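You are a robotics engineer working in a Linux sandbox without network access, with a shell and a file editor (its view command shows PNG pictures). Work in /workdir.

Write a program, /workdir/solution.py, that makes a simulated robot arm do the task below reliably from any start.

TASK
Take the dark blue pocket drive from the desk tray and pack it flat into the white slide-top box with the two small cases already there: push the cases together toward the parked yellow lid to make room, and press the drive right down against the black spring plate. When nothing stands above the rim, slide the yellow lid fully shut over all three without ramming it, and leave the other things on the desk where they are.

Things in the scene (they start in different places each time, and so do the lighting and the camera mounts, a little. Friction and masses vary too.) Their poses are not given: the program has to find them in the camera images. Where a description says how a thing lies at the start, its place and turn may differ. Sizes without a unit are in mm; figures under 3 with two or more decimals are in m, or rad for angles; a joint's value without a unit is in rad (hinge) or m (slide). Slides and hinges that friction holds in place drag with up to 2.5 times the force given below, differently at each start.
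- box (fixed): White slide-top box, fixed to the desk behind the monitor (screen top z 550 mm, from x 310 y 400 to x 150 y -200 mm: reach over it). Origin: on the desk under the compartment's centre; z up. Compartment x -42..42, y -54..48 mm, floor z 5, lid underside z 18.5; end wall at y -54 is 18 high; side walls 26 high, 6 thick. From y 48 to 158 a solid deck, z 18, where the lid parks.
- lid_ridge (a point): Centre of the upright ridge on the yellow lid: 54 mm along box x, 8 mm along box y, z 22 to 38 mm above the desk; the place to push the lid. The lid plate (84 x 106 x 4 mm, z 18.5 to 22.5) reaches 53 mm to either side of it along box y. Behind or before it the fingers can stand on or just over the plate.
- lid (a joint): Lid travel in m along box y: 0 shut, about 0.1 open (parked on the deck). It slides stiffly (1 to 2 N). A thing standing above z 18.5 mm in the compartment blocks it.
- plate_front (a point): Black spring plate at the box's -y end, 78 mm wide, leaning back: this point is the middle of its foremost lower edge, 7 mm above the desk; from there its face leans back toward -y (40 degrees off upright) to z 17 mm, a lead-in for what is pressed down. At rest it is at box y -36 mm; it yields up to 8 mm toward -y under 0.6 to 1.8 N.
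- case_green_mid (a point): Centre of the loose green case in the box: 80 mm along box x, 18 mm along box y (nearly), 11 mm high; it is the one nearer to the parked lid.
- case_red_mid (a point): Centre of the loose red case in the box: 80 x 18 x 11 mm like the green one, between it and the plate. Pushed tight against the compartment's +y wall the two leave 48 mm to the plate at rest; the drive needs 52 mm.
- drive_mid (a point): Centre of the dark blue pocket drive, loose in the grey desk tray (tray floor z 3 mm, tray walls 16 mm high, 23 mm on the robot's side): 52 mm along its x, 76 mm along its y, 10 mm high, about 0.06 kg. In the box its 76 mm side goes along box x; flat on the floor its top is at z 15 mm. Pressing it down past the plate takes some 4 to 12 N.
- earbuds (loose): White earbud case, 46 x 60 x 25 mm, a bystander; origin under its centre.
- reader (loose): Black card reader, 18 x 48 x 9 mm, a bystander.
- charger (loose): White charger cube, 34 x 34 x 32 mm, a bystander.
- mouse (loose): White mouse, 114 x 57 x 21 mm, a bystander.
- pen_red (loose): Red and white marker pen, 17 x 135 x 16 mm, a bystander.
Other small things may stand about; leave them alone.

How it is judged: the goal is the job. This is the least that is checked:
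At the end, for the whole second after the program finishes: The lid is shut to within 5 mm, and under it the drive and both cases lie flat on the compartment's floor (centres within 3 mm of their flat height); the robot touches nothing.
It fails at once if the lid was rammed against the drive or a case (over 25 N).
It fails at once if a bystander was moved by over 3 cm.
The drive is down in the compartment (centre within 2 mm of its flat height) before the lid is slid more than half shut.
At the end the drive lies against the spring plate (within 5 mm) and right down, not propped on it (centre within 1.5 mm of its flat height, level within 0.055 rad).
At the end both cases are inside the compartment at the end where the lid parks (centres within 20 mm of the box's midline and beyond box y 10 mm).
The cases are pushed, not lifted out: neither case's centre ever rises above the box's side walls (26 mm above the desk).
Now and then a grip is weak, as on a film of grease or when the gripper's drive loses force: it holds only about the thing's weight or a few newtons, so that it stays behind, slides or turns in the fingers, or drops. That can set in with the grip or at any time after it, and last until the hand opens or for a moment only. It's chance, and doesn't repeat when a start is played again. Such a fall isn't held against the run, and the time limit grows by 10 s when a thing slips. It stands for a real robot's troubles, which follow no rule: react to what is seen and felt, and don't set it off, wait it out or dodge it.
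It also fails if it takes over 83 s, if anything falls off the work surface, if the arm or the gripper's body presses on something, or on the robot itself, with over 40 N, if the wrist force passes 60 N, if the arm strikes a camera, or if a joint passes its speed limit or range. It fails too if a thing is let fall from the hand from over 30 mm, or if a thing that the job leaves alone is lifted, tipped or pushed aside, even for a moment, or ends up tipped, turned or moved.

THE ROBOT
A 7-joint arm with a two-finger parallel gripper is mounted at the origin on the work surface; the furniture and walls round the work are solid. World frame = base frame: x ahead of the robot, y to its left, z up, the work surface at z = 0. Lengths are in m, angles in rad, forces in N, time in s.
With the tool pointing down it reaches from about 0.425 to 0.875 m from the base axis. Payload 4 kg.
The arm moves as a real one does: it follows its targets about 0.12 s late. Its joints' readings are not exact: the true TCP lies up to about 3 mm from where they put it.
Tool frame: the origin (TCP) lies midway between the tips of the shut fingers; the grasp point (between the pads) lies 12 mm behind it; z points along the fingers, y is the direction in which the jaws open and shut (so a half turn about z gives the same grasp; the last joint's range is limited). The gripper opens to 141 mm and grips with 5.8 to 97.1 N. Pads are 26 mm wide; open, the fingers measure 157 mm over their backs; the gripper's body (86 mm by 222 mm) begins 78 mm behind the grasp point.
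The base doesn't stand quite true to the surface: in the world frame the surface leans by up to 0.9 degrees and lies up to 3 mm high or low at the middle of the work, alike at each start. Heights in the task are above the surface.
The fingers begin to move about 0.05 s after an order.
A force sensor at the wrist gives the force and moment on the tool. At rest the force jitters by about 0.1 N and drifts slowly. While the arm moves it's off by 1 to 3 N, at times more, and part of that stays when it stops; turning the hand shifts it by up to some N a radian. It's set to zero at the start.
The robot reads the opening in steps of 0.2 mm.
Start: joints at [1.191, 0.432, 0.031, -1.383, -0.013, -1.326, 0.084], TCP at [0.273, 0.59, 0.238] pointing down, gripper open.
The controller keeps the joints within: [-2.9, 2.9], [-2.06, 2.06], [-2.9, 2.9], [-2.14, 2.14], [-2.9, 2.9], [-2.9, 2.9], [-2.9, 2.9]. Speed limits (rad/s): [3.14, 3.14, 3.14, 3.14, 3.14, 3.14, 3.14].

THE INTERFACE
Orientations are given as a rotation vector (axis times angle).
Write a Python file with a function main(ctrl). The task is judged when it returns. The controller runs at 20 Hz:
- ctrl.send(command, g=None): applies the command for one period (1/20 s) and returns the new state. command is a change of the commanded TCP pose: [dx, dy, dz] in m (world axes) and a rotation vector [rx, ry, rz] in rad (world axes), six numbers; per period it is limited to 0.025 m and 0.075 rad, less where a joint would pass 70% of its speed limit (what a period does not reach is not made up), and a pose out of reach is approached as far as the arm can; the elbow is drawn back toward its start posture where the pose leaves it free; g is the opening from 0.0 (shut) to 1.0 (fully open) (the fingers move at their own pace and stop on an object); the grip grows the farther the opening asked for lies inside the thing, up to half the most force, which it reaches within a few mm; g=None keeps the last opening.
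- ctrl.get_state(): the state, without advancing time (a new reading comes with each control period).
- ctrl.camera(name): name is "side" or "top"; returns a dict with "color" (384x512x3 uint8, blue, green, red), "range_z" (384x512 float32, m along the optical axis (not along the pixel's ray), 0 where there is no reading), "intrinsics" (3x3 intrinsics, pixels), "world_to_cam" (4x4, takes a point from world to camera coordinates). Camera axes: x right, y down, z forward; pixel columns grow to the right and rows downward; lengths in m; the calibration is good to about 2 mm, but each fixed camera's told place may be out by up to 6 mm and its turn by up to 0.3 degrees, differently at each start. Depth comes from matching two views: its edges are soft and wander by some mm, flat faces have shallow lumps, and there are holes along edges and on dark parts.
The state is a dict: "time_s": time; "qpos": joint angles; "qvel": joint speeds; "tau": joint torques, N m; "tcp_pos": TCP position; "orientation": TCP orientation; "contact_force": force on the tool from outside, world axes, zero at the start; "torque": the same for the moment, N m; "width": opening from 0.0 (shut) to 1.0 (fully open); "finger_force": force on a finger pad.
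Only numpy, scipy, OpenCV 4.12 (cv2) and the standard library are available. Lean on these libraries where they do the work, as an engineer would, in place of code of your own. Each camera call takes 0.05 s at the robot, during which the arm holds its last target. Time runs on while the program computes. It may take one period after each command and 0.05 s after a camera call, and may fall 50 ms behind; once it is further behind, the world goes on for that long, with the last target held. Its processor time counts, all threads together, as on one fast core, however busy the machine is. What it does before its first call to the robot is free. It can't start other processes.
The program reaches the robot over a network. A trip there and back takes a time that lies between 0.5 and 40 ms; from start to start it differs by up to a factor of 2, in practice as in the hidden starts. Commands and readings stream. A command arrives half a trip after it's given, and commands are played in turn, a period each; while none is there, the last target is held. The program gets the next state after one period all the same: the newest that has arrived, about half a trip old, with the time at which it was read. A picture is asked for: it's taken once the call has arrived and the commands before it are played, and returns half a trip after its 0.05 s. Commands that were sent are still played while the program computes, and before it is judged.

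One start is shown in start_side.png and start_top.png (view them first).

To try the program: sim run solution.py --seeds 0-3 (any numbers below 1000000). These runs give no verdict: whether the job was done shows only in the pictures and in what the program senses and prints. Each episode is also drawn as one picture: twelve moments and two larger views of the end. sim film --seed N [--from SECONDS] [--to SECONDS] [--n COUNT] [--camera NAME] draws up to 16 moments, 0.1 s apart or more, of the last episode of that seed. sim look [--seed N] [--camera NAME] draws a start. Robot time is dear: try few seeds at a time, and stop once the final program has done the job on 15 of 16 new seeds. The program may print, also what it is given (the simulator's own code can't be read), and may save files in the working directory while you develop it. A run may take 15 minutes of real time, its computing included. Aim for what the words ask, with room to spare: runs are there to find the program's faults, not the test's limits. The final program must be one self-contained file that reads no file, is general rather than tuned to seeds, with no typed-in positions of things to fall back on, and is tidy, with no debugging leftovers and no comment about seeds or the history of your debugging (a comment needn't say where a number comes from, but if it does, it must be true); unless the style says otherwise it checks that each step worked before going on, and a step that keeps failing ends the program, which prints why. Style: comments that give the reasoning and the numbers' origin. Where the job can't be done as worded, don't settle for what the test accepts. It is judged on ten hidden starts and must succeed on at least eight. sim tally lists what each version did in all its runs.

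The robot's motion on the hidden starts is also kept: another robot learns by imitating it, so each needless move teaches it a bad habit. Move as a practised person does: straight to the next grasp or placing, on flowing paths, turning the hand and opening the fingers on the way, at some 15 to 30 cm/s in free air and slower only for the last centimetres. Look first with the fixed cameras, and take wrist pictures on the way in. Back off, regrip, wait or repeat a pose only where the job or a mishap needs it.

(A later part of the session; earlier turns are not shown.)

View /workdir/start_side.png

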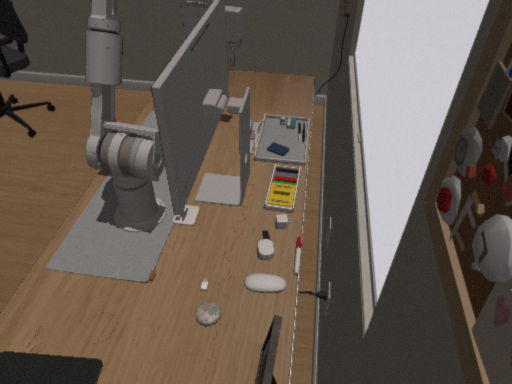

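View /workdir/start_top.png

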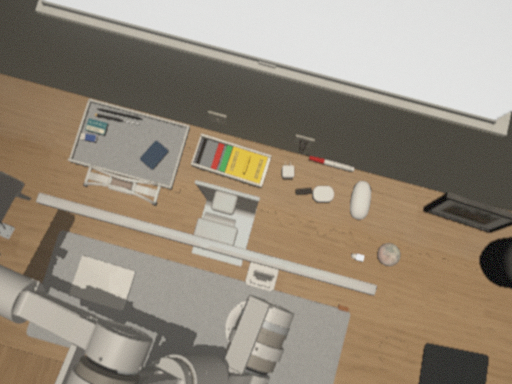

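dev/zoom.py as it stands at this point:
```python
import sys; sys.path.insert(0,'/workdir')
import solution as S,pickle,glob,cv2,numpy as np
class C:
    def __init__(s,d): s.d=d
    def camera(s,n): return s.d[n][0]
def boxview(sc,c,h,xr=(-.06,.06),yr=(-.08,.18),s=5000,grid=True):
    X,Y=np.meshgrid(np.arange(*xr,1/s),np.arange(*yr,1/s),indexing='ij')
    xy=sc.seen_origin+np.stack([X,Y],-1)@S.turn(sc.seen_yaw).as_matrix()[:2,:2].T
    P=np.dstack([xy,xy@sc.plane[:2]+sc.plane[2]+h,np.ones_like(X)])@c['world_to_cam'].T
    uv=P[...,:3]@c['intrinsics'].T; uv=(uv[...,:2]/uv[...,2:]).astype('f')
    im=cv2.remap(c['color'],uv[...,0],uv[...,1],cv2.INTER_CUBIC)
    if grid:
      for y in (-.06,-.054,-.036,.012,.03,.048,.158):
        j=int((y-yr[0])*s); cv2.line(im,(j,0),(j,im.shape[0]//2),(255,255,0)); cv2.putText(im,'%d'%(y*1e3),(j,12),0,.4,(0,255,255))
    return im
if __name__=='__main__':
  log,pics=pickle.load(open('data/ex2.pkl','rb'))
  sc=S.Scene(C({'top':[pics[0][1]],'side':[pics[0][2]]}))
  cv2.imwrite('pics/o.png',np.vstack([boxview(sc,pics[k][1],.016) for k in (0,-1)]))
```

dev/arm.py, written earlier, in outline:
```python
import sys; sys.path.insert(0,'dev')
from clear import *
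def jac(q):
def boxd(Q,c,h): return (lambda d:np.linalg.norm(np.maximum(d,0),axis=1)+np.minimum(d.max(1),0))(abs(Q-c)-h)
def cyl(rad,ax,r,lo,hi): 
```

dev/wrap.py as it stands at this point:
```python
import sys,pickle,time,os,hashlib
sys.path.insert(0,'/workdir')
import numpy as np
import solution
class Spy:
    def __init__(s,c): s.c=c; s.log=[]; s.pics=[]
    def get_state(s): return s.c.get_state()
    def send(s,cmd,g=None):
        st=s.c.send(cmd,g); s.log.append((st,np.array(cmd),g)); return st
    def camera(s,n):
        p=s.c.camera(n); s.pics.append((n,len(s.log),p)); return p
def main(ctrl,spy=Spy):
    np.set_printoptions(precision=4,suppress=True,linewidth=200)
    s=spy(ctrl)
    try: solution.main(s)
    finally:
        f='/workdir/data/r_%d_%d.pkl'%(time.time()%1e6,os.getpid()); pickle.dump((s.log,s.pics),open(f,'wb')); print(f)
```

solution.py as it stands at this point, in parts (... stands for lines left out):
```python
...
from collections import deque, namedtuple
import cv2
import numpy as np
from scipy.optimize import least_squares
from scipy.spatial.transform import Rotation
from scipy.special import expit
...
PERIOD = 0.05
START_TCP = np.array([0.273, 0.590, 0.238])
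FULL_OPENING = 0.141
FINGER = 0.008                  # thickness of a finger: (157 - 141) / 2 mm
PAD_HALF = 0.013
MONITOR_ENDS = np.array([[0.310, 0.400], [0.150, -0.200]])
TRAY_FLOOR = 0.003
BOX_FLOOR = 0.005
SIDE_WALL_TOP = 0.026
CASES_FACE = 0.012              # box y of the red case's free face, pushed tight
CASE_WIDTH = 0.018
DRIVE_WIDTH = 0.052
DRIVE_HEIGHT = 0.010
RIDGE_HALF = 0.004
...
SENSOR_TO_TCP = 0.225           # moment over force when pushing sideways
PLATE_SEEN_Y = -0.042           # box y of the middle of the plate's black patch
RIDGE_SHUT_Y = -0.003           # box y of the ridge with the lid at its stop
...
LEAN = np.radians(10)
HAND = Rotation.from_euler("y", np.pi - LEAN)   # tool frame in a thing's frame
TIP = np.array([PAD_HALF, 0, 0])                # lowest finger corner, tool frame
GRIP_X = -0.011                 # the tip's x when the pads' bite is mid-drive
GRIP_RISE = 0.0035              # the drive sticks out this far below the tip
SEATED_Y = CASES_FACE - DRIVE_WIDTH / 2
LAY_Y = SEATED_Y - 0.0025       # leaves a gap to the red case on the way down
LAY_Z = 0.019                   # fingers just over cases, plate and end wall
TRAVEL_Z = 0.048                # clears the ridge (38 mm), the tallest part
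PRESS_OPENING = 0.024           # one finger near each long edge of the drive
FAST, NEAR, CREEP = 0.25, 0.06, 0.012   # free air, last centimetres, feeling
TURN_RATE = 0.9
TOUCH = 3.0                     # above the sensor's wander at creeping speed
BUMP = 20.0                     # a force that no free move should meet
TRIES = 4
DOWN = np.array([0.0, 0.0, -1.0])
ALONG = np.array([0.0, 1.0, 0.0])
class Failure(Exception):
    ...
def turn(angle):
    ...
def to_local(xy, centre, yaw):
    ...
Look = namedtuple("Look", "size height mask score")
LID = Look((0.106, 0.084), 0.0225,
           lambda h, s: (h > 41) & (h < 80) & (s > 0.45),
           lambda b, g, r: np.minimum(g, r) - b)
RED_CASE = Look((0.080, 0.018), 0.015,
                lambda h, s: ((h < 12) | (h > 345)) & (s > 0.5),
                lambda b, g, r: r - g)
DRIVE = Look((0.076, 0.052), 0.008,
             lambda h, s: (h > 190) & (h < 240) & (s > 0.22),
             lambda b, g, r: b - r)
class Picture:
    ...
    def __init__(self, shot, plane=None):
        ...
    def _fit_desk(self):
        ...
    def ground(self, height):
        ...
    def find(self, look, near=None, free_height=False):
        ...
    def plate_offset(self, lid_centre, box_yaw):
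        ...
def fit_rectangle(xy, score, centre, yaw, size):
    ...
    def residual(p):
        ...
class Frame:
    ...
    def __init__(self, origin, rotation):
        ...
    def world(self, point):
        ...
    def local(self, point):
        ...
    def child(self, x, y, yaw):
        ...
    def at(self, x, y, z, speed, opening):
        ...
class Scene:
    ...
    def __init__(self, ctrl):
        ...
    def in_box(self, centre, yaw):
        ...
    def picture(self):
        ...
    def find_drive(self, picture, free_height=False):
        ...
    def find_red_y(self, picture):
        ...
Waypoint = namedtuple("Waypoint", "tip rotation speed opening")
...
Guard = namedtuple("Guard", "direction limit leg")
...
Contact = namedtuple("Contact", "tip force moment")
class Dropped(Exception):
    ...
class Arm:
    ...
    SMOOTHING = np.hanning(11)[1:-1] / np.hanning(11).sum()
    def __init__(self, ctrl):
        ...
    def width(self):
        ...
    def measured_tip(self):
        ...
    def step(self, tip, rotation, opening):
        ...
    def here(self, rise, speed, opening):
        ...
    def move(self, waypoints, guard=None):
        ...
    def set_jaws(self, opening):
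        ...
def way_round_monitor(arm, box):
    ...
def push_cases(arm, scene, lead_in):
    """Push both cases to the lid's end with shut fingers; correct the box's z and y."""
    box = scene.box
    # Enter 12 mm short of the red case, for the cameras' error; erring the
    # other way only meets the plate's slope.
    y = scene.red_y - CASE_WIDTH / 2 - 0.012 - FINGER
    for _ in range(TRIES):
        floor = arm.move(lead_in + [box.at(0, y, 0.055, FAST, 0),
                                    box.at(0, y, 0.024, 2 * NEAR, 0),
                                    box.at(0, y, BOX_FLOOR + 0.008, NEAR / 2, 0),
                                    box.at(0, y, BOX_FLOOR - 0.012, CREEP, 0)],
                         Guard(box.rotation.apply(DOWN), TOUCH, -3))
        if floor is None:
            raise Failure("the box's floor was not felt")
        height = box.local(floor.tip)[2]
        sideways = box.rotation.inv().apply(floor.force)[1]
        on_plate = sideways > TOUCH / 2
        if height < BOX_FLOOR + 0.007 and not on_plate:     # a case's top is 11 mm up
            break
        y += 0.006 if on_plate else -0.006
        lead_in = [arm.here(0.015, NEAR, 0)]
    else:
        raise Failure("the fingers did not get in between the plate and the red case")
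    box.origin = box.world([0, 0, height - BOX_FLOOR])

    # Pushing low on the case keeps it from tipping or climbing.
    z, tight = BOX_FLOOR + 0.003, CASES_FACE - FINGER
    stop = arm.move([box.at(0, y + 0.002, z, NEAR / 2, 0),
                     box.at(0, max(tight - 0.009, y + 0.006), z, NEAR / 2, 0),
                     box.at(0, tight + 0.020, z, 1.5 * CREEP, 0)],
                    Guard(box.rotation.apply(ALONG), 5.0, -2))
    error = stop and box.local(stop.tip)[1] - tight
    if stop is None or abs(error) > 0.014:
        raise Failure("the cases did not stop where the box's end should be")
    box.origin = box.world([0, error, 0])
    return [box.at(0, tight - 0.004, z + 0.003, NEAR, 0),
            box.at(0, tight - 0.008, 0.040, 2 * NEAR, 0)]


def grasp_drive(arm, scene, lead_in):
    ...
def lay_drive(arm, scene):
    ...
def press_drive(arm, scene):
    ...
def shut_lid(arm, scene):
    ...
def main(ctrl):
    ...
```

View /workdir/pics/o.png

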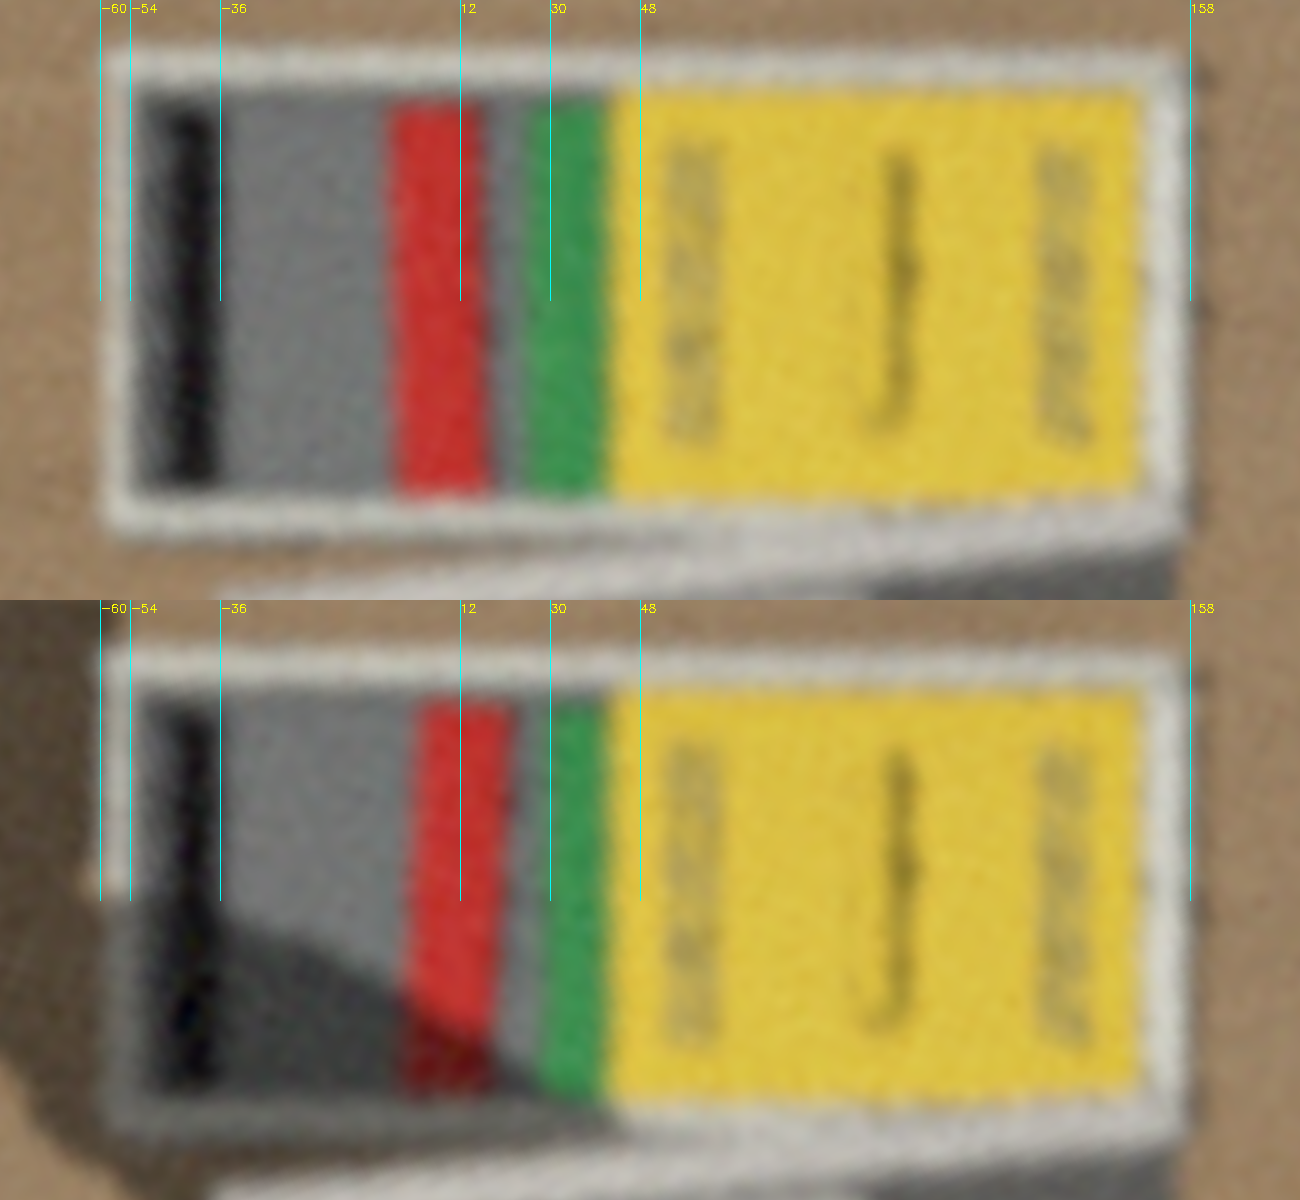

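```bash
cd /workdir; python3 - <<'E'
import solution as S,pickle,glob,time,numpy as np,sys,cv2
sys.path.insert(0,'dev')
from zoom import *
np.set_printoptions(precision=4,suppress=True)
ims=[]
for f in sorted(glob.glob('data/g*.pkl')):
  d=pickle.load(open(f,'rb'))
  for k in range(4):
    sc=S.Scene(C({'top':[d['top'][k]],'side':[d['side'][k]]})); print(f,np.array([sc.ridge_y,sc.red_y,*sc.drive,sc.seen_yaw]),sc.box.origin)
  ims.append(boxview(sc,d['top'][k],.016,s=3300))
log,pics=pickle.load(open('data/ex2.pkl','rb'))
sc=S.Scene(C({'top':[pics[0][1]],'side':[pics[0][2]]}));print(np.array([sc.ridge_y,sc.red_y,*sc.drive,sc.seen_yaw]),sc.box.origin)
cv2.imwrite('pics/o.png',np.vstack([np.hstack(ims[i:i+2]) for i in (0,2,4)]))
E
```

View /workdir/pics/o.png

```text
data/g0_882.pkl [ 0.0899  0.0047  0.0135 -0.3177  0.0763  2.8915] [ 0.4454  0.0566 -0.005 ]
data/g0_882.pkl [ 0.0899  0.0048  0.0136 -0.3178  0.0724  2.8913] [ 0.4454  0.0568 -0.0053]
data/g0_882.pkl [ 0.0899  0.0048  0.0134 -0.3178  0.0744  2.8917] [ 0.4454  0.0569 -0.0054]
data/g0_882.pkl [ 0.0899  0.0047  0.0134 -0.3178  0.0732  2.8918] [ 0.4454  0.0567 -0.0051]
data/g1_884.pkl [ 0.0915  0.0072 -0.0289 -0.226  -0.7139  2.9699] [ 0.4595  0.0962 -0.0043]
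data/g1_884.pkl [ 0.0916  0.0073 -0.0288 -0.2259 -0.7132  2.9697] [ 0.4595  0.0962 -0.0044]
data/g1_884.pkl [ 0.0915  0.0072 -0.0289 -0.2259 -0.7132  2.9701] [ 0.4595  0.0962 -0.0043]
data/g1_884.pkl [ 0.0915  0.0072 -0.0289 -0.226  -0.7158  2.9701] [ 0.4595  0.0961 -0.0042]
data/g2_881.pkl [ 0.0949  0.0074  0.0361 -0.2049  0.288   2.7655] [ 0.4612  0.1108 -0.0001]
data/g2_881.pkl [ 0.0948  0.0074  0.036  -0.2049  0.2848  2.7658] [0.4611 0.1107 0.0002]
data/g2_881.pkl [ 0.0949  0.0074  0.036  -0.2049  0.2873  2.7655] [ 0.4612  0.111  -0.0002]
data/g2_881.pkl [ 0.0948  0.0074  0.0359 -0.2049  0.2883  2.766 ] [0.4611 0.1108 0.0001]
data/g3_883.pkl [ 0.0948  0.0072  0.0726 -0.3486  0.3534  2.7819] [ 0.4662  0.0316 -0.    ]
data/g3_883.pkl [ 0.0948  0.0071  0.0726 -0.3487  0.3545  2.7819] [ 0.4663  0.0316 -0.0001]
data/g3_883.pkl [ 0.0948  0.0071  0.0726 -0.3486  0.352   2.7819] [0.4662 0.0314 0.0003]
data/g3_883.pkl [ 0.0949  0.0072  0.0725 -0.3486  0.3539  2.782 ] [0.4662 0.0316 0.    ]
data/g4_922.pkl [ 0.0938  0.008   0.055  -0.282   0.4317  2.774 ] [ 0.4673  0.0976 -0.0035]
data/g4_922.pkl [ 0.0937  0.008   0.0552 -0.2819  0.4314  2.7736] [ 0.4673  0.0975 -0.0032]
data/g4_922.pkl [ 0.0937  0.0079  0.0552 -0.2819  0.4318  2.7736] [ 0.4673  0.0974 -0.0032]
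data/g4_922.pkl [ 0.0937  0.008   0.0551 -0.2819  0.4332  2.7737] [ 0.4673  0.0974 -0.0031]
data/g5_925.pkl [ 0.0893  0.0065  0.0601 -0.3097 -0.2005  2.8215] [ 0.4838  0.0751 -0.0005]
data/g5_925.pkl [ 0.0893  0.0064  0.0599 -0.3098 -0.2026  2.8219] [ 0.4838  0.0751 -0.0006]
data/g5_925.pkl [ 0.0893  0.0064  0.06   -0.3098 -0.2018  2.8218] [ 0.4838  0.0751 -0.0006]
data/g5_925.pkl [ 0.0893  0.0064  0.06   -0.3098 -0.2017  2.8216] [ 0.4838  0.0752 -0.0006]
[ 0.0948  0.0074  0.036  -0.2049  0.2848  2.7658] [0.4611 0.1107 0.0001]
```

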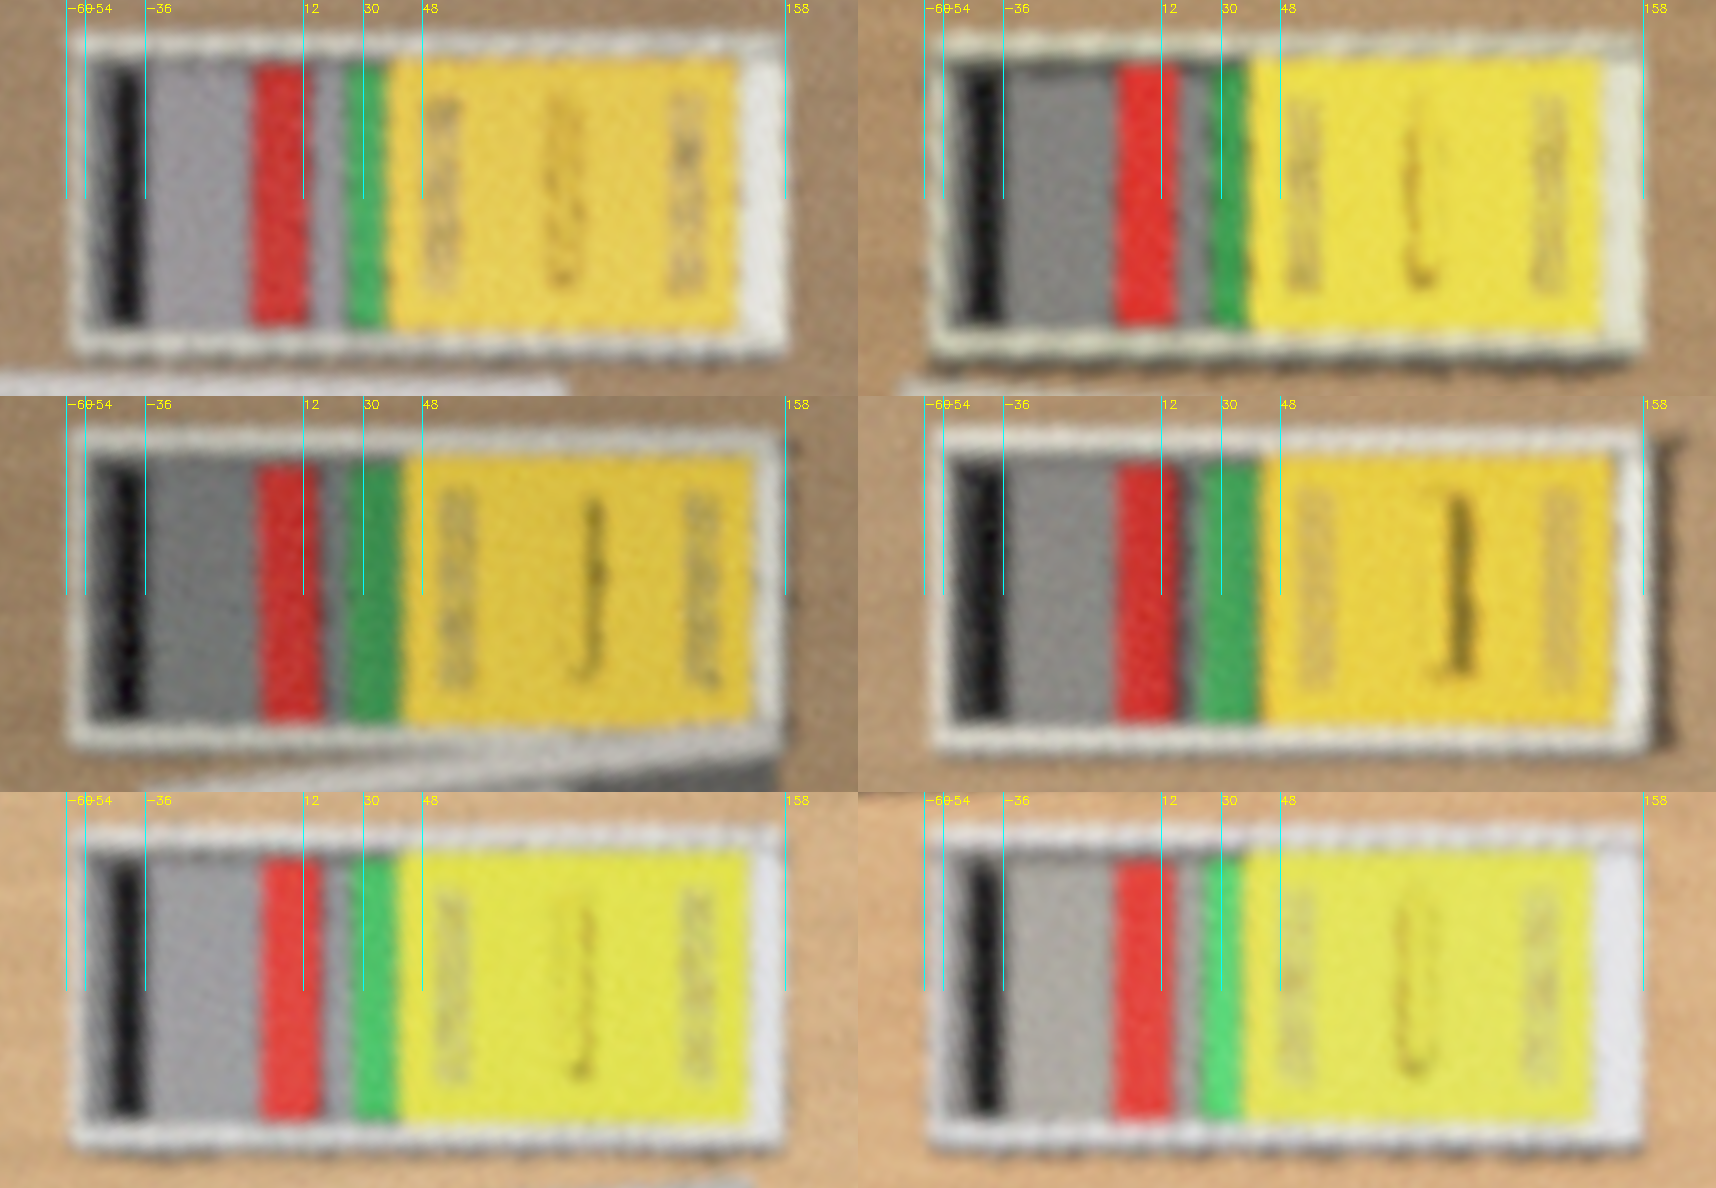

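```bash
cd /workdir; python3 - <<'E'
s=open('solution.py').read()
s=s.replace("""    return [box.at(0, tight - 0.004, z + 0.003, NEAR, 0),
            box.at(0, tight - 0.008, 0.040, 2 * NEAR, 0)]""","""    # Draw back before rising, or the pad would drag the red case up with it.
    return [box.at(0, tight - 0.009, z, NEAR / 2, 0),
            box.at(0, tight - 0.014, 0.040, 2 * NEAR, 0)]""")
s=s.replace("Enter 12 mm short","Enter 10 mm short").replace("CASE_WIDTH / 2 - 0.012 - FINGER","CASE_WIDTH / 2 - 0.010 - FINGER")
open('solution.py','w').write(s)
E
cat > dev/an.py <<'E'
import sys,glob,os; sys.path.insert(0,'dev'); sys.path.insert(0,'.')
from arm import *
np.set_printoptions(suppress=True,linewidth=200)
def load(f):
    log,pics=pickle.load(open(f,'rb')); return log,pics
if __name__=='__main__':
  fs=sorted(glob.glob('data/r_*.pkl'),key=os.path.getmtime)[-int(sys.argv[1]):]
  for f in fs:
    log,pics=load(f); m=np.array([margins(l[0]['qpos']) for l in log[::3]]); print(f,m.min(0).round(),'q4',min(l[0]['qpos'][3] for l in log).round(2))
    if len(sys.argv)>2:
      c=np.array([.273,.59,.238])+np.cumsum([l[1][:3] for l in log],0)
      for l,cc in list(zip(log,c))[::int(sys.argv[2])]:
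        s=l[0]; P=s['tcp_pos']; print('%.2f u%.1f v%.1f z%.1f'%(s['time_s'],P@n*1e3,P@t*1e3,P[2]*1e3),'e',(np.array([n,t,[0,0,1]])@(P-cc)*1e3).round(1),'F',(np.array([n,t,[0,0,1]])@s['contact_force']).round(1),'w%.1f ff%.1f'%(s['width']*141,s['finger_force']))
E
sim run dev/wrap.py --seeds 0; python3 dev/an.py 1 2
```

```text
seed 0: ran (21.56 s, 0.05 s of it while the program computed)
  peaks (forces smoothed over 0.04 s; joint_speed as a share of its limit): {'wrist_N': 22.22, 'joint_speed': 0.17}
  printed:
    seen 0.09490262276647071 0.007446757750848021 (np.float64(0.03606814641564629), np.float64(-0.2048882959284956), np.float64(0.28796980448676956)) [ 0.4612  0.1108 -0.0001]
    box corr [-0.     -0.0014 -0.0033]
    pick floor 0.0029028900758020777 Contact(tip=array([ 0.5138,  0.3154, -0.0025]), force=array([-0.5252, -1.1317,  3.9006]), moment=array([ 0.1278,  0.106 , -0.0086]))
    width 0.05170401366353544 48.54252576828003
    red 0.019897874603819365
    lay [-0.0106 -0.0164  0.0198] None
    press [ 0.0008 -0.014   0.0141] Contact(tip=array([0.466 , 0.1255, 0.0106]), force=array([-0.151 ,  1.1178, 18.108 ]), moment=array([ 0.0254,  0.0331, -0.0063]))
    lid [0.0003 0.0088 0.0275] Contact(tip=array([0.4582, 0.1043, 0.0242]), force=array([-7.9725, -7.3526,  3.9706]), moment=array([0.0127, 0.0725, 0.1725]))
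    /workdir/data/r_216042_1437.pkl
seed 0 drawn, picture: /workdir/pics/film_9_0.png
1 run
data/r_216042_1437.pkl [48. 33. 39. 27.] q4 -2.05
0.25 u109.9 v637.8 z236.1 e [-2.1 -2.5 -1.9] F [-0.  -0.1 -0. ] w140.9 ff0.0
0.35 u109.8 v637.8 z236.1 e [-5.7 -1.4 -1.8] F [-0. -0.  0.] w140.8 ff0.0
0.45 u110.6 v637.6 z236.1 e [-16.3   2.2  -1.3] F [-0.1  0.   0. ] w139.6 ff0.0
0.55 u114.8 v636.6 z236.2 e [-31.4   7.7  -0.6] F [-3.4  0.7 -1. ] w136.5 ff0.0
0.65 u134.8 v632.0 z237.7 e [-34.2  10.6   1.7] F [-0.9  0.9  0.3] w131.3 ff0.0
0.75 u158.9 v624.5 z239.0 e [-32.9  10.7   3.8] F [-0.6 -0.9  1. ] w125.2 ff0.0
0.85 u183.2 v616.7 z237.9 e [-31.5  10.3   3.5] F [ 1.1 -0.8  0.1] w119.0 ff0.0
0.95 u207.5 v608.7 z236.6 e [-30.2   9.8   3. ] F [ 0.6 -0.7 -0.7] w112.6 ff0.0
1.05 u232.1 v600.6 z235.7 e [-28.5   9.    2.9] F [1.2 0.1 0. ] w106.2 ff0.0
1.15 u256.8 v592.3 z234.9 e [-26.9   8.    2.9] F [ 2.7 -0.4 -0.2] w99.7 ff0.0
1.25 u279.3 v585.1 z234.1 e [-27.5   8.    2.9] F [ 1.3 -0.2 -0.1] w93.5 ff0.0
1.35 u302.2 v577.6 z233.3 e [-27.5   7.9   3. ] F [ 1.4  0.2 -1.4] w87.1 ff0.0
1.45 u325.2 v570.1 z232.4 e [-24.8   9.6   4.4] F [ 2.5 -1.2 -0.3] w80.7 ff0.0
1.55 u346.6 v561.3 z230.4 e [-16.7  14.7   8.5] F [2.9 0.5 0.2] w74.6 ff0.0
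1.65 u362.8 v549.6 z226.8 e [-6.7 21.7 14.6] F [4.4 1.  1.1] w68.8 ff0.0
1.75 u370.5 v533.7 z215.9 e [-1.8 26.9 15.3] F [ 3.   0.2 -1.4] w63.8 ff0.0
1.85 u373.7 v514.2 z204.0 e [-1.2 28.7 15.1] F [ 3.6 -0.8 -0.7] w58.9 ff0.0
1.95 u376.4 v493.3 z192.5 e [-1.2 29.  15.4] F [ 4.  -0.8 -0.8] w54.0 ff0.0
2.05 u378.9 v472.2 z180.9 e [-1.3 29.1 15.5] F [ 4.1 -0.9 -0.2] w49.3 ff0.0
2.15 u381.4 v450.9 z169.3 e [-1.5 29.1 15.6] F [ 2.6 -1.  -0.8] w44.4 ff0.0
2.25 u384.1 v429.7 z157.7 e [-1.6 29.1 15.7] F [ 3.7 -1.6  0.2] w39.7 ff0.0
2.35 u386.7 v408.5 z146.0 e [-1.7 29.  15.8] F [ 3.5 -1.7 -0.9] w34.8 ff0.0
2.45 u389.4 v387.3 z134.4 e [-1.8 29.  15.9] F [ 3.2 -1.3 -0.8] w30.0 ff0.0
2.55 u392.2 v366.1 z122.7 e [-1.9 29.  15.9] F [ 3.5 -2.1 -0.5] w25.2 ff0.0
2.65 u394.9 v344.9 z111.0 e [-2.  28.9 16. ] F [ 3.9 -2.3 -0.5] w20.4 ff0.0
2.75 u397.7 v323.7 z99.5 e [-2.1 28.9 16.2] F [ 4.  -1.6 -1.6] w15.6 ff0.0
2.85 u400.8 v302.8 z89.0 e [-1.8 28.5 17.5] F [ 4.2 -3.3 -0.2] w10.8 ff0.0
2.95 u404.2 v282.2 z78.5 e [-0.8 24.2 18.8] F [ 4.3 -3.  -0. ] w6.3 ff0.0
3.05 u406.6 v264.1 z66.7 e [ 0.5 14.7 18.9] F [ 4.4 -4.7  0.1] w2.6 ff0.0
3.15 u407.6 v252.0 z54.3 e [ 1.1  4.8 17.7] F [ 4.  -3.8 -1. ] w0.6 ff0.0
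3.25 u407.8 v246.7 z42.5 e [ 1.3 -0.3 14.4] F [ 4.1 -4.  -0.6] w0.5 ff0.0
3.35 u407.0 v246.5 z32.5 e [ 0.4 -0.5  9.7] F [ 3.8 -3.9 -1. ] w0.5 ff0.0
3.45 u406.4 v246.9 z25.7 e [-0.1 -0.1  6.3] F [ 3.6 -3.2 -0.6] w0.5 ff0.0
3.55 u406.2 v247.3 z21.5 e [-0.4  0.4  4.8] F [ 3.9 -3.2 -1.1] w0.5 ff0.0
3.65 u405.9 v247.7 z18.4 e [-0.6  0.8  3.8] F [ 3.6 -3.  -1. ] w0.5 ff0.0
3.75 u406.0 v247.5 z16.1 e [-0.6  0.6  2.9] F [ 3.8 -3.1 -1. ] w0.5 ff0.0
3.85 u406.1 v247.3 z14.3 e [-0.5  0.4  2.4] F [ 4.  -3.3 -0.6] w0.5 ff0.0
3.95 u406.1 v247.1 z13.0 e [-0.5  0.3  2.2] F [ 3.7 -3.1 -0.7] w0.5 ff0.0
4.05 u406.2 v247.0 z11.7 e [-0.4  0.2  2.2] F [ 3.8 -3.  -0.6] w0.5 ff0.0
4.15 u406.2 v246.9 z10.5 e [-0.4  0.1  2.2] F [ 3.9 -3.1 -0.6] w0.5 ff0.0
4.25 u406.2 v246.9 z9.3 e [-0.4  0.   2.2] F [ 4.1 -3.2 -0.5] w0.5 ff0.0
4.35 u406.2 v246.8 z8.1 e [-0.4  0.   2.1] F [ 3.9 -3.3 -1. ] w0.5 ff0.0
4.45 u406.2 v246.8 z6.9 e [-0.4  0.   2.1] F [ 3.9 -3.  -0.9] w0.5 ff0.0
4.55 u406.2 v246.8 z5.7 e [-0.4 -0.   2.1] F [ 4.  -2.9 -0.6] w0.5 ff0.0
4.65 u406.2 v246.8 z4.5 e [-0.4 -0.   2.1] F [ 3.9 -3.2 -0.7] w0.5 ff0.0
4.75 u406.2 v246.8 z3.6 e [-0.4 -0.   2.5] F [ 3.  -3.4  5.6] w0.5 ff3.0
4.85 u406.2 v246.8 z3.5 e [-0.4 -0.  -0.1] F [ 3.5 -2.8 10.4] w0.5 ff5.5
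4.95 u406.2 v246.7 z3.5 e [-0.4  0.2 -0.5] F [ 3.5 -2.1 12.6] w0.5 ff6.6
5.05 u406.2 v246.7 z3.5 e [-0.2  1.2 -1.5] F [ 3.3 -2.3 11.3] w0.5 ff6.0
5.15 u406.2 v246.7 z3.6 e [ 0.   3.1 -2.5] F [ 2.8 -2.3  7.2] w0.5 ff4.0
5.25 u405.7 v246.2 z3.8 e [-0.2  5.3 -2.8] F [ 4.9 -2.7  0.5] w0.5 ff0.5
5.35 u404.1 v243.7 z4.3 e [-1.4  5.7 -2.4] F [ 3.6 -2.7 -0.5] w0.5 ff0.0
5.45 u404.1 v240.0 z5.4 e [-1.1  4.9 -1.4] F [ 3.7 -3.1 -0.5] w0.5 ff0.0
5.55 u404.6 v235.5 z6.2 e [-0.4  2.9 -0.5] F [ 3.8 -2.6 -0.2] w0.5 ff0.0
5.65 u405.1 v230.8 z6.8 e [0.4 0.3 0. ] F [ 4.  -3.8 -0.6] w0.5 ff0.0
5.75 u404.5 v229.6 z7.1 e [0.1 1.  0.3] F [ 4.2 -3.3 -0.6] w0.5 ff0.0
5.85 u404.3 v228.3 z7.3 e [0.  1.5 0.4] F [ 4.  -2.8 -0.9] w0.5 ff0.1
5.95 u404.0 v227.0 z7.3 e [-0.   1.9  0.5] F [ 4.3 -2.9 -0.8] w0.5 ff0.1
6.05 u403.7 v225.5 z7.4 e [-0.1  2.3  0.5] F [ 3.8 -2.9 -0.8] w0.5 ff0.1
6.15 u403.6 v225.0 z7.4 e [-0.   3.6  0.5] F [ 4.7 -1.  -1. ] w0.5 ff0.9
6.25 u402.8 v225.0 z7.5 e [-0.6  5.4  0.7] F [ 4.8 -1.  -0.9] w0.5 ff1.1
6.35 u402.1 v224.9 z7.5 e [-1.1  7.   0.6] F [ 3.6  4.8 -0.8] w0.5 ff3.8
6.45 u402.1 v224.9 z7.6 e [-1.9  0.1  0.8] F [ 3.6  4.7 -0.3] w0.5 ff3.7
6.55 u402.1 v225.1 z7.6 e [-2.  -0.2  0.8] F [ 4.  -0.9 -0.8] w0.5 ff1.1
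6.65 u402.1 v225.2 z7.9 e [-2.1 -1.6  1. ] F [ 3.8 -2.  -1. ] w0.5 ff0.5
6.75 u402.9 v225.5 z8.3 e [-1.7 -3.8  1.4] F [ 3.6 -3.1 -0.3] w0.5 ff0.0
6.85 u404.7 v225.9 z8.3 e [-0.1 -6.2 -0.4] F [ 4.  -2.9 -0.6] w0.5 ff0.0
6.95 u405.8 v227.4 z9.1 e [ 0.6 -7.2 -5.5] F [ 3.6 -3.5 -0.3] w0.5 ff0.0
7.05 u404.8 v230.8 z11.5 e [ -0.5  -6.7 -12.7] F [ 3.9 -3.5 -1.7] w0.5 ff0.0
7.15 u404.5 v234.2 z19.2 e [ -0.9 -10.8 -14.1] F [ 4.  -3.3 -0.4] w0.8 ff0.0
7.25 u405.0 v240.9 z28.9 e [ -0.2 -19.9  -9.5] F [ 3.7 -4.2 -0.9] w3.1 ff0.0
7.35 u405.3 v254.4 z36.1 e [  0.4 -28.9  -4.4] F [ 4.6 -4.3  0.2] w8.1 ff0.0
7.45 u405.6 v275.4 z41.7 e [  1.  -32.3   0.2] F [ 3.6 -2.7  0.2] w15.7 ff0.0
7.55 u405.1 v299.6 z43.7 e [  0.8 -32.6   1.1] F [ 4.3 -2.5 -0.8] w24.4 ff0.0
7.65 u404.4 v324.1 z44.8 e [  0.5 -32.6   1.2] F [ 3.2 -3.4 -0.8] w33.4 ff0.0
7.75 u403.9 v348.7 z45.8 e [  0.3 -32.6   1.2] F [ 3.1 -2.7 -0.2] w42.4 ff0.0
7.85 u403.4 v373.3 z46.9 e [  0.  -31.6   1.7] F [ 4.2 -2.2 -0.3] w51.4 ff0.0
7.95 u403.0 v397.4 z47.6 e [ -0.2 -25.9   4.7] F [ 3.2 -1.7  0.1] w60.2 ff0.0
8.05 u402.2 v418.6 z46.4 e [ -1.  -14.   10.4] F [ 3.7 -1.1 -0.6] w67.1 ff0.0
8.15 u398.8 v433.7 z41.0 e [-4.4 -1.1 14.4] F [ 1.3  0.8 -0.2] w70.8 ff0.0
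8.25 u399.4 v435.7 z31.7 e [-3.8  0.9 12.7] F [ 3.6 -2.7 -0.9] w71.8 ff0.0
8.35 u402.7 v436.3 z23.9 e [-0.5  1.5  9.4] F [ 3.4 -2.5 -0.5] w72.0 ff0.0
8.45 u405.4 v434.5 z18.2 e [ 2.2 -0.2  6.7] F [ 3.1 -2.  -0.7] w72.0 ff0.0
8.55 u405.2 v433.9 z14.0 e [ 2.  -0.8  5.6] F [ 3.4 -1.9 -0.8] w72.0 ff0.0
8.65 u404.5 v434.1 z10.6 e [ 1.3 -0.6  4.9] F [ 3.8 -2.8 -0.9] w72.0 ff0.0
8.75 u403.9 v434.3 z7.6 e [ 0.6 -0.4  4. ] F [ 3.9 -1.9 -0.7] w72.0 ff0.0
8.85 u403.4 v434.4 z5.1 e [ 0.2 -0.3  3. ] F [ 3.3 -2.  -0.9] w72.0 ff0.0
8.95 u403.2 v434.5 z3.3 e [-0.1 -0.2  2.4] F [ 3.2 -2.5 -0.7] w72.0 ff0.0
9.05 u402.9 v434.7 z1.9 e [-0.3  0.   2.2] F [ 3.4 -2.6 -0.6] w72.0 ff0.0
9.15 u402.7 v434.8 z0.7 e [-0.6  0.2  2.2] F [ 3.7 -2.2 -0.5] w72.0 ff0.0
9.25 u402.6 v434.9 z-0.3 e [-0.6  0.3  2.5] F [ 2.8 -2.5  3.7] w72.0 ff2.0
9.35 u402.6 v434.9 z-0.4 e [-0.6  0.3 -0.2] F [ 2.9 -2.2  7. ] w72.0 ff3.7
9.45 u402.6 v434.9 z-0.4 e [-0.6  0.2 -0.7] F [ 2.9 -2.2  7.3] w71.7 ff3.9
9.55 u402.7 v434.7 z-0.4 e [-0.6  0.1 -1.9] F [ 3.2 -2.3  7.2] w69.9 ff3.8
9.65 u402.8 v434.8 z-0.4 e [-0.5  0.1 -3.1] F [ 3.5 -2.2  7.1] w65.9 ff3.8
9.75 u402.7 v434.6 z-0.3 e [-0.5 -0.  -3.5] F [ 4.1 -1.7  5.4] w62.1 ff3.0
9.85 u402.6 v434.5 z-0.2 e [-0.7 -0.2 -3.5] F [ 4.6 -1.4  2.8] w60.4 ff1.6
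9.95 u401.8 v433.9 z0.2 e [-1.4 -0.8 -3.1] F [ 3.3 -2.4 -0.6] w54.3 ff0.0
10.05 u401.9 v433.9 z1.0 e [-1.4 -0.8 -2.2] F [ 3.3 -2.  -1.4] w51.7 ff48.5
10.23 u402.3 v434.1 z2.6 e [-0.9 -0.6 -0.8] F [ 3.5 -2.1 -1.3] w51.7 ff48.5
10.33 u402.4 v434.1 z3.1 e [-0.9 -0.5 -2.1] F [ 3.8 -2.2 -1.5] w51.7 ff48.5
10.43 u402.1 v433.8 z4.4 e [-1.1 -0.8 -6.8] F [ 3.8 -2.  -1.8] w51.7 ff48.5
10.53 u401.5 v433.1 z8.6 e [ -2.   -0.2 -12.2] F [ 3.6 -2.5 -2. ] w51.7 ff48.5
10.63 u401.9 v433.2 z17.2 e [ -2.6   7.2 -12.6] F [ 4.3 -2.3 -1.5] w51.7 ff48.5
10.73 u403.0 v431.2 z27.2 e [-4.2 21.7 -7.9] F [ 4.3 -1.4 -1.1] w51.7 ff48.5
10.83 u403.0 v422.5 z34.8 e [-7.7 35.7 -3.1] F [ 2.2  0.8 -1.2] w51.7 ff48.5
10.93 u407.5 v397.9 z38.4 e [-7.  35.  -1.9] F [ 4.3 -3.  -1.7] w51.7 ff48.5
11.03 u413.2 v371.9 z40.9 e [-5.1 32.8 -1.8] F [ 4.2 -3.  -1. ] w51.7 ff48.5
11.13 u419.3 v345.3 z43.2 e [-2.  28.6 -1.3] F [ 4.9 -4.8 -1. ] w51.7 ff48.5
11.23 u421.6 v323.3 z45.0 e [-0.7 25.9 -0.2] F [ 3.3 -2.5 -1. ] w51.7 ff48.5
11.33 u422.7 v303.4 z45.9 e [ 1.3 22.2  1.1] F [ 3.6 -4.  -1.3] w51.7 ff48.5
11.43 u422.0 v286.7 z45.7 e [ 2.2 20.3  1.7] F [ 4.3 -3.8 -2.1] w51.7 ff48.5
11.53 u420.1 v272.0 z44.9 e [ 1.8 18.1  2.1] F [ 3.9 -3.6 -1.4] w51.7 ff48.5
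11.63 u418.4 v259.0 z43.8 e [ 0.9 12.4  3. ] F [ 3.8 -4.2 -0.4] w51.7 ff48.5
11.73 u417.3 v249.9 z42.1 e [0.  5.5 3.9] F [ 4.4 -4.3 -1. ] w51.7 ff48.5
11.83 u416.8 v245.8 z39.8 e [-0.4  1.6  4.5] F [ 3.6 -3.6 -1.9] w51.7 ff48.5
11.93 u417.6 v244.4 z38.6 e [0.3 0.3 5.9] F [ 4.4 -3.2 -1.2] w51.7 ff48.5
12.03 u418.0 v244.1 z36.4 e [ 0.7 -0.   6.2] F [ 4.  -3.6 -1.5] w51.7 ff48.5
12.13 u417.6 v244.2 z33.3 e [0.3 0.1 5.5] F [ 4.  -3.2 -1.4] w51.7 ff48.5
12.23 u417.3 v244.2 z30.2 e [0.  0.1 4.8] F [ 3.8 -3.  -1.1] w51.7 ff48.5
12.33 u417.1 v244.2 z27.4 e [-0.2  0.1  4.3] F [ 3.8 -2.8 -0.9] w51.7 ff48.5
12.43 u417.0 v244.1 z24.7 e [-0.3  0.1  4. ] F [ 3.7 -3.  -1.3] w51.7 ff48.5
12.53 u416.9 v244.0 z22.2 e [-0.4  0.   3.3] F [ 3.8 -2.6 -1.2] w51.7 ff48.5
12.63 u416.9 v244.0 z20.1 e [-0.4 -0.   2.2] F [ 3.7 -3.  -1.2] w51.7 ff48.5
12.73 u416.9 v244.0 z18.8 e [-0.4 -0.1  1.1] F [ 3.8 -3.2 -1.3] w51.7 ff48.5
12.83 u416.9 v244.0 z18.3 e [-0.4 -0.   0.6] F [ 4.  -3.  -1.2] w51.7 ff48.5
12.93 u416.9 v244.0 z18.3 e [-0.3 -0.   0.6] F [ 4.  -3.  -0.5] w56.0 ff0.0
13.03 u416.9 v243.9 z18.2 e [-0.4 -0.1  0.4] F [ 4.  -3.2 -0.4] w57.8 ff0.0
13.13 u416.9 v244.0 z18.0 e [-0.4 -0.   0.3] F [ 4.  -3.1 -0.4] w58.0 ff0.0
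13.23 u416.8 v243.9 z17.9 e [-0.5 -0.1 -0.1] F [ 4.1 -3.1 -0.5] w58.0 ff0.0
13.33 u416.8 v243.9 z17.9 e [-0.5 -0.1 -2. ] F [ 3.9 -3.2 -0.6] w58.0 ff0.0
13.43 u416.8 v243.8 z17.9 e [-0.3 -0.2 -5.9] F [ 4.2 -2.9 -0.7] w58.0 ff0.0
13.53 u415.4 v243.0 z20.4 e [-0.6 -0.9 -7.6] F [ 3.7 -2.5 -1.2] w57.2 ff0.0
13.63 u414.5 v242.4 z24.7 e [ 1.2 -1.2 -5.4] F [ 3.7 -3.5 -1. ] w53.7 ff0.0
13.73 u414.5 v243.1 z28.9 e [ 4.7 -0.2 -1.4] F [ 4.1 -3.  -0.2] w46.7 ff0.0
13.83 u412.2 v243.4 z30.9 e [4.9 0.4 1.7] F [ 3.8 -3.4 -0.3] w36.8 ff0.0
13.93 u408.2 v242.5 z30.4 e [ 2.  -0.5  3.5] F [ 3.3 -3.6 -0.4] w28.4 ff0.0
14.03 u406.6 v242.4 z28.7 e [ 0.5 -0.5  4.7] F [ 3.4 -3.  -0.8] w24.9 ff0.0
14.13 u406.6 v242.8 z27.5 e [ 0.6 -0.1  6.3] F [ 3.7 -3.2 -0.2] w24.1 ff0.0
14.23 u406.5 v243.4 z24.9 e [0.4 0.6 6. ] F [ 3.6 -3.2 -0.5] w23.9 ff0.0
14.33 u405.9 v243.6 z21.9 e [-0.1  0.8  4.6] F [ 3.8 -3.1 -0.5] w23.9 ff0.0
14.43 u405.7 v243.5 z19.4 e [-0.4  0.7  3.3] F [ 3.9 -3.3 -1. ] w23.9 ff0.0
14.53 u405.7 v243.6 z17.6 e [-0.4  0.8  2.8] F [ 3.9 -2.5  0.7] w23.9 ff0.5
14.63 u405.7 v243.6 z16.2 e [-0.4  0.9  2.6] F [ 3.8 -2.3  0.6] w23.9 ff0.6
14.73 u405.7 v243.7 z14.9 e [-0.4  0.9  2.4] F [ 3.9 -2.   0.9] w23.9 ff0.7
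14.83 u405.3 v242.8 z13.3 e [-0.8  0.   2.1] F [ 3.5 -3.   0.4] w23.9 ff0.8
14.93 u405.3 v242.8 z13.0 e [-0.8  0.1  3. ] F [ 3.6 -3.  10. ] w23.9 ff5.3
15.03 u405.2 v242.8 z12.8 e [-0.9  0.1  4. ] F [ 3.6 -2.2 17.5] w23.9 ff9.0
15.13 u405.3 v242.8 z12.7 e [-0.8  0.1 -0.2] F [ 2.9 -2.4 21.7] w23.9 ff11.1
15.23 u405.3 v242.8 z12.8 e [-0.8  0.1 -2. ] F [ 4.5 -2.3 18. ] w23.9 ff9.2
15.33 u405.3 v242.8 z13.0 e [-0.8  0.3 -7.7] F [ 3.4 -2.7  7.9] w23.9 ff4.3
15.43 u403.5 v241.2 z15.5 e [ -2.2   1.9 -14.8] F [ 3.7 -3.2 -1.8] w23.8 ff0.0
15.53 u402.0 v240.0 z23.7 e [ -2.3  11.8 -16.1] F [ 3.7 -2.7 -1.3] w22.3 ff0.0
15.63 u402.1 v236.3 z35.0 e [  0.1  27.8 -11.6] F [ 4.3 -1.2 -0.3] w18.5 ff0.0
15.73 u402.7 v219.7 z44.3 e [ 3.6 35.2 -5.9] F [ 5.2 -2.   0.4] w12.8 ff0.0
15.83 u400.8 v195.9 z49.5 e [ 4.5 35.9 -1.8] F [ 4.4 -2.4 -0.1] w7.8 ff0.0
15.93 u397.8 v170.7 z51.9 e [ 4.1 33.1  0.9] F [ 4.1 -3.  -0.8] w4.3 ff0.0
16.03 u395.4 v145.1 z52.3 e [ 3.4 22.6  3.6] F [ 4.4 -3.1 -0.1] w2.1 ff0.0
16.13 u393.4 v125.4 z51.0 e [2.2 9.2 6.7] F [ 4.  -4.7 -0.6] w0.8 ff0.0
16.23 u392.2 v117.7 z47.7 e [1.  2.9 9.2] F [ 3.2 -2.6 -0.8] w0.5 ff0.0
16.33 u392.4 v115.1 z43.2 e [ 1.2  0.5 10.3] F [ 4.  -3.7 -0.2] w0.5 ff0.0
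16.43 u391.7 v114.7 z37.1 e [ 0.5 -0.5  8.2] F [ 3.7 -3.9 -0.6] w0.5 ff0.0
16.53 u391.3 v114.7 z32.0 e [-0.1 -2.5  4.9] F [ 3.6 -3.  -0.7] w0.5 ff0.0
16.63 u391.5 v115.2 z29.0 e [-0.3 -4.8  2.2] F [ 3.8 -3.2 -0.8] w0.5 ff0.0
16.73 u390.9 v117.2 z27.6 e [-1.2 -6.   0.8] F [ 3.9 -3.  -0.5] w0.5 ff0.0
16.83 u389.8 v120.2 z26.8 e [-2.8 -6.9  0. ] F [ 3.5 -3.3 -0.7] w0.5 ff0.0
16.93 u390.0 v121.7 z26.7 e [ -3.2 -10.5   0. ] F [ 3.6 -6.8 -0.3] w0.5 ff1.5
17.03 u390.6 v127.4 z26.7 e [ -3.3 -10.6   0. ] F [ 2.5 -6.1 -0.8] w0.5 ff1.5
17.13 u391.4 v133.9 z26.6 e [ -3.2 -10.    0.1] F [ 2.1 -6.  -2.1] w0.5 ff1.4
17.23 u392.3 v140.6 z26.7 e [-3.  -9.3  0.1] F [ 2.  -6.4 -2.4] w0.5 ff1.4
17.33 u393.2 v147.7 z26.7 e [-2.8 -8.2  0.2] F [ 1.8 -6.  -2.8] w0.5 ff1.4
17.43 u394.1 v154.2 z26.7 e [-2.6 -7.7  0.3] F [ 1.3 -6.1 -2.6] w0.5 ff1.4
17.53 u395.0 v160.0 z26.8 e [-2.4 -7.8  0.4] F [ 1.1 -5.6 -2.5] w0.5 ff1.4
17.63 u395.9 v165.9 z26.8 e [-2.1 -7.9  0.5] F [ 0.8 -5.4 -1.7] w0.5 ff1.5
17.73 u396.9 v171.7 z26.8 e [-1.9 -8.   0.6] F [ 0.4 -5.7 -1.1] w0.5 ff1.5
17.83 u397.7 v177.6 z26.8 e [-1.7 -8.1  0.6] F [ 0.8 -5.6 -0.8] w0.5 ff1.5
17.93 u398.6 v183.4 z26.7 e [-1.5 -8.2  0.6] F [ 0.7 -5.6 -0.3] w0.5 ff1.5
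18.03 u399.4 v189.3 z26.7 e [-1.4 -8.3  0.6] F [ 0.6 -5.9 -0.5] w0.5 ff1.5
18.13 u400.0 v195.3 z26.6 e [-1.4 -8.2  0.6] F [ 0.3 -5.9 -0.7] w0.5 ff1.5
18.23 u400.7 v201.3 z26.6 e [-1.4 -7.5  0.6] F [ 0.4 -6.4 -0.7] w0.5 ff1.5
18.33 u401.4 v206.8 z26.5 e [-1.2 -5.7  0.5] F [ 0.9 -5.8 -0.2] w0.5 ff1.5
18.43 u401.9 v211.1 z26.5 e [-0.9 -3.7  0.5] F [ 0.4 -5.6 -0.1] w0.5 ff1.4
18.53 u402.2 v214.0 z26.4 e [-0.8 -2.7  0.5] F [ 0.5 -5.6 -0. ] w0.5 ff1.4
18.63 u402.5 v216.0 z26.4 e [-0.7 -2.5  0.5] F [ 0.7 -5.5 -0.9] w0.5 ff1.4
18.73 u402.9 v217.8 z26.4 e [-0.6 -2.5  0.5] F [ 0.8 -5.6 -0.8] w0.5 ff1.4
18.83 u403.0 v219.6 z26.4 e [-0.6 -2.5  0.5] F [ 0.8 -5.3 -0.8] w0.5 ff1.4
18.93 u403.1 v220.2 z26.4 e [-0.7 -3.6  0.5] F [ 0.5 -7.4  0.1] w0.5 ff2.2
19.03 u403.2 v220.2 z26.4 e [-0.9 -5.4  0.5] F [-0.6 -8.3  1.1] w0.5 ff2.6
19.13 u403.1 v220.3 z26.4 e [-1.1 -7.2  0.6] F [-1.3 -9.5  2. ] w0.5 ff3.5
19.23 u403.1 v220.3 z26.4 e [-1.3 -8.9  0.6] F [ -1.9 -11.3   3.1] w0.5 ff4.6
19.33 u403.1 v220.4 z26.4 e [-0.3  0.1  0.5] F [ -2.4 -13.8   4. ] w0.5 ff5.8
19.43 u403.5 v220.1 z26.2 e [0.2 0.2 0.1] F [-0.9 -7.5  2.3] w0.5 ff2.7
19.53 u403.8 v220.1 z25.9 e [ 0.6  1.5 -1.5] F [ 0.4 -7.6  3.2] w0.5 ff2.6
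19.63 u403.8 v220.1 z26.2 e [ 0.9  4.1 -5.7] F [ 2.  -5.8 -3.4] w0.5 ff1.5
19.73 u404.7 v220.2 z29.2 e [  2.1   6.8 -11.1] F [ 2.8 -5.4 -3. ] w0.5 ff1.2
19.83 u404.3 v219.0 z36.5 e [  2.    7.4 -14.8] F [ 3.5 -2.8 -1.4] w0.5 ff0.0
19.93 u401.6 v214.6 z46.6 e [ -0.5   4.4 -15.8] F [ 3.3 -3.7 -1. ] w0.5 ff0.0
20.03 u401.5 v212.1 z58.0 e [ -0.5   2.8 -12.2] F [ 3.7 -3.4 -0.5] w0.5 ff0.0
20.13 u401.7 v210.5 z67.3 e [-0.2  1.7 -6.2] F [ 4.3 -3.5 -0.1] w0.5 ff0.0
20.23 u401.7 v209.6 z72.4 e [-0.2  0.8 -1.5] F [ 3.7 -3.5 -0.4] w0.5 ff0.0
```

View /workdir/pics/film_9_0.png

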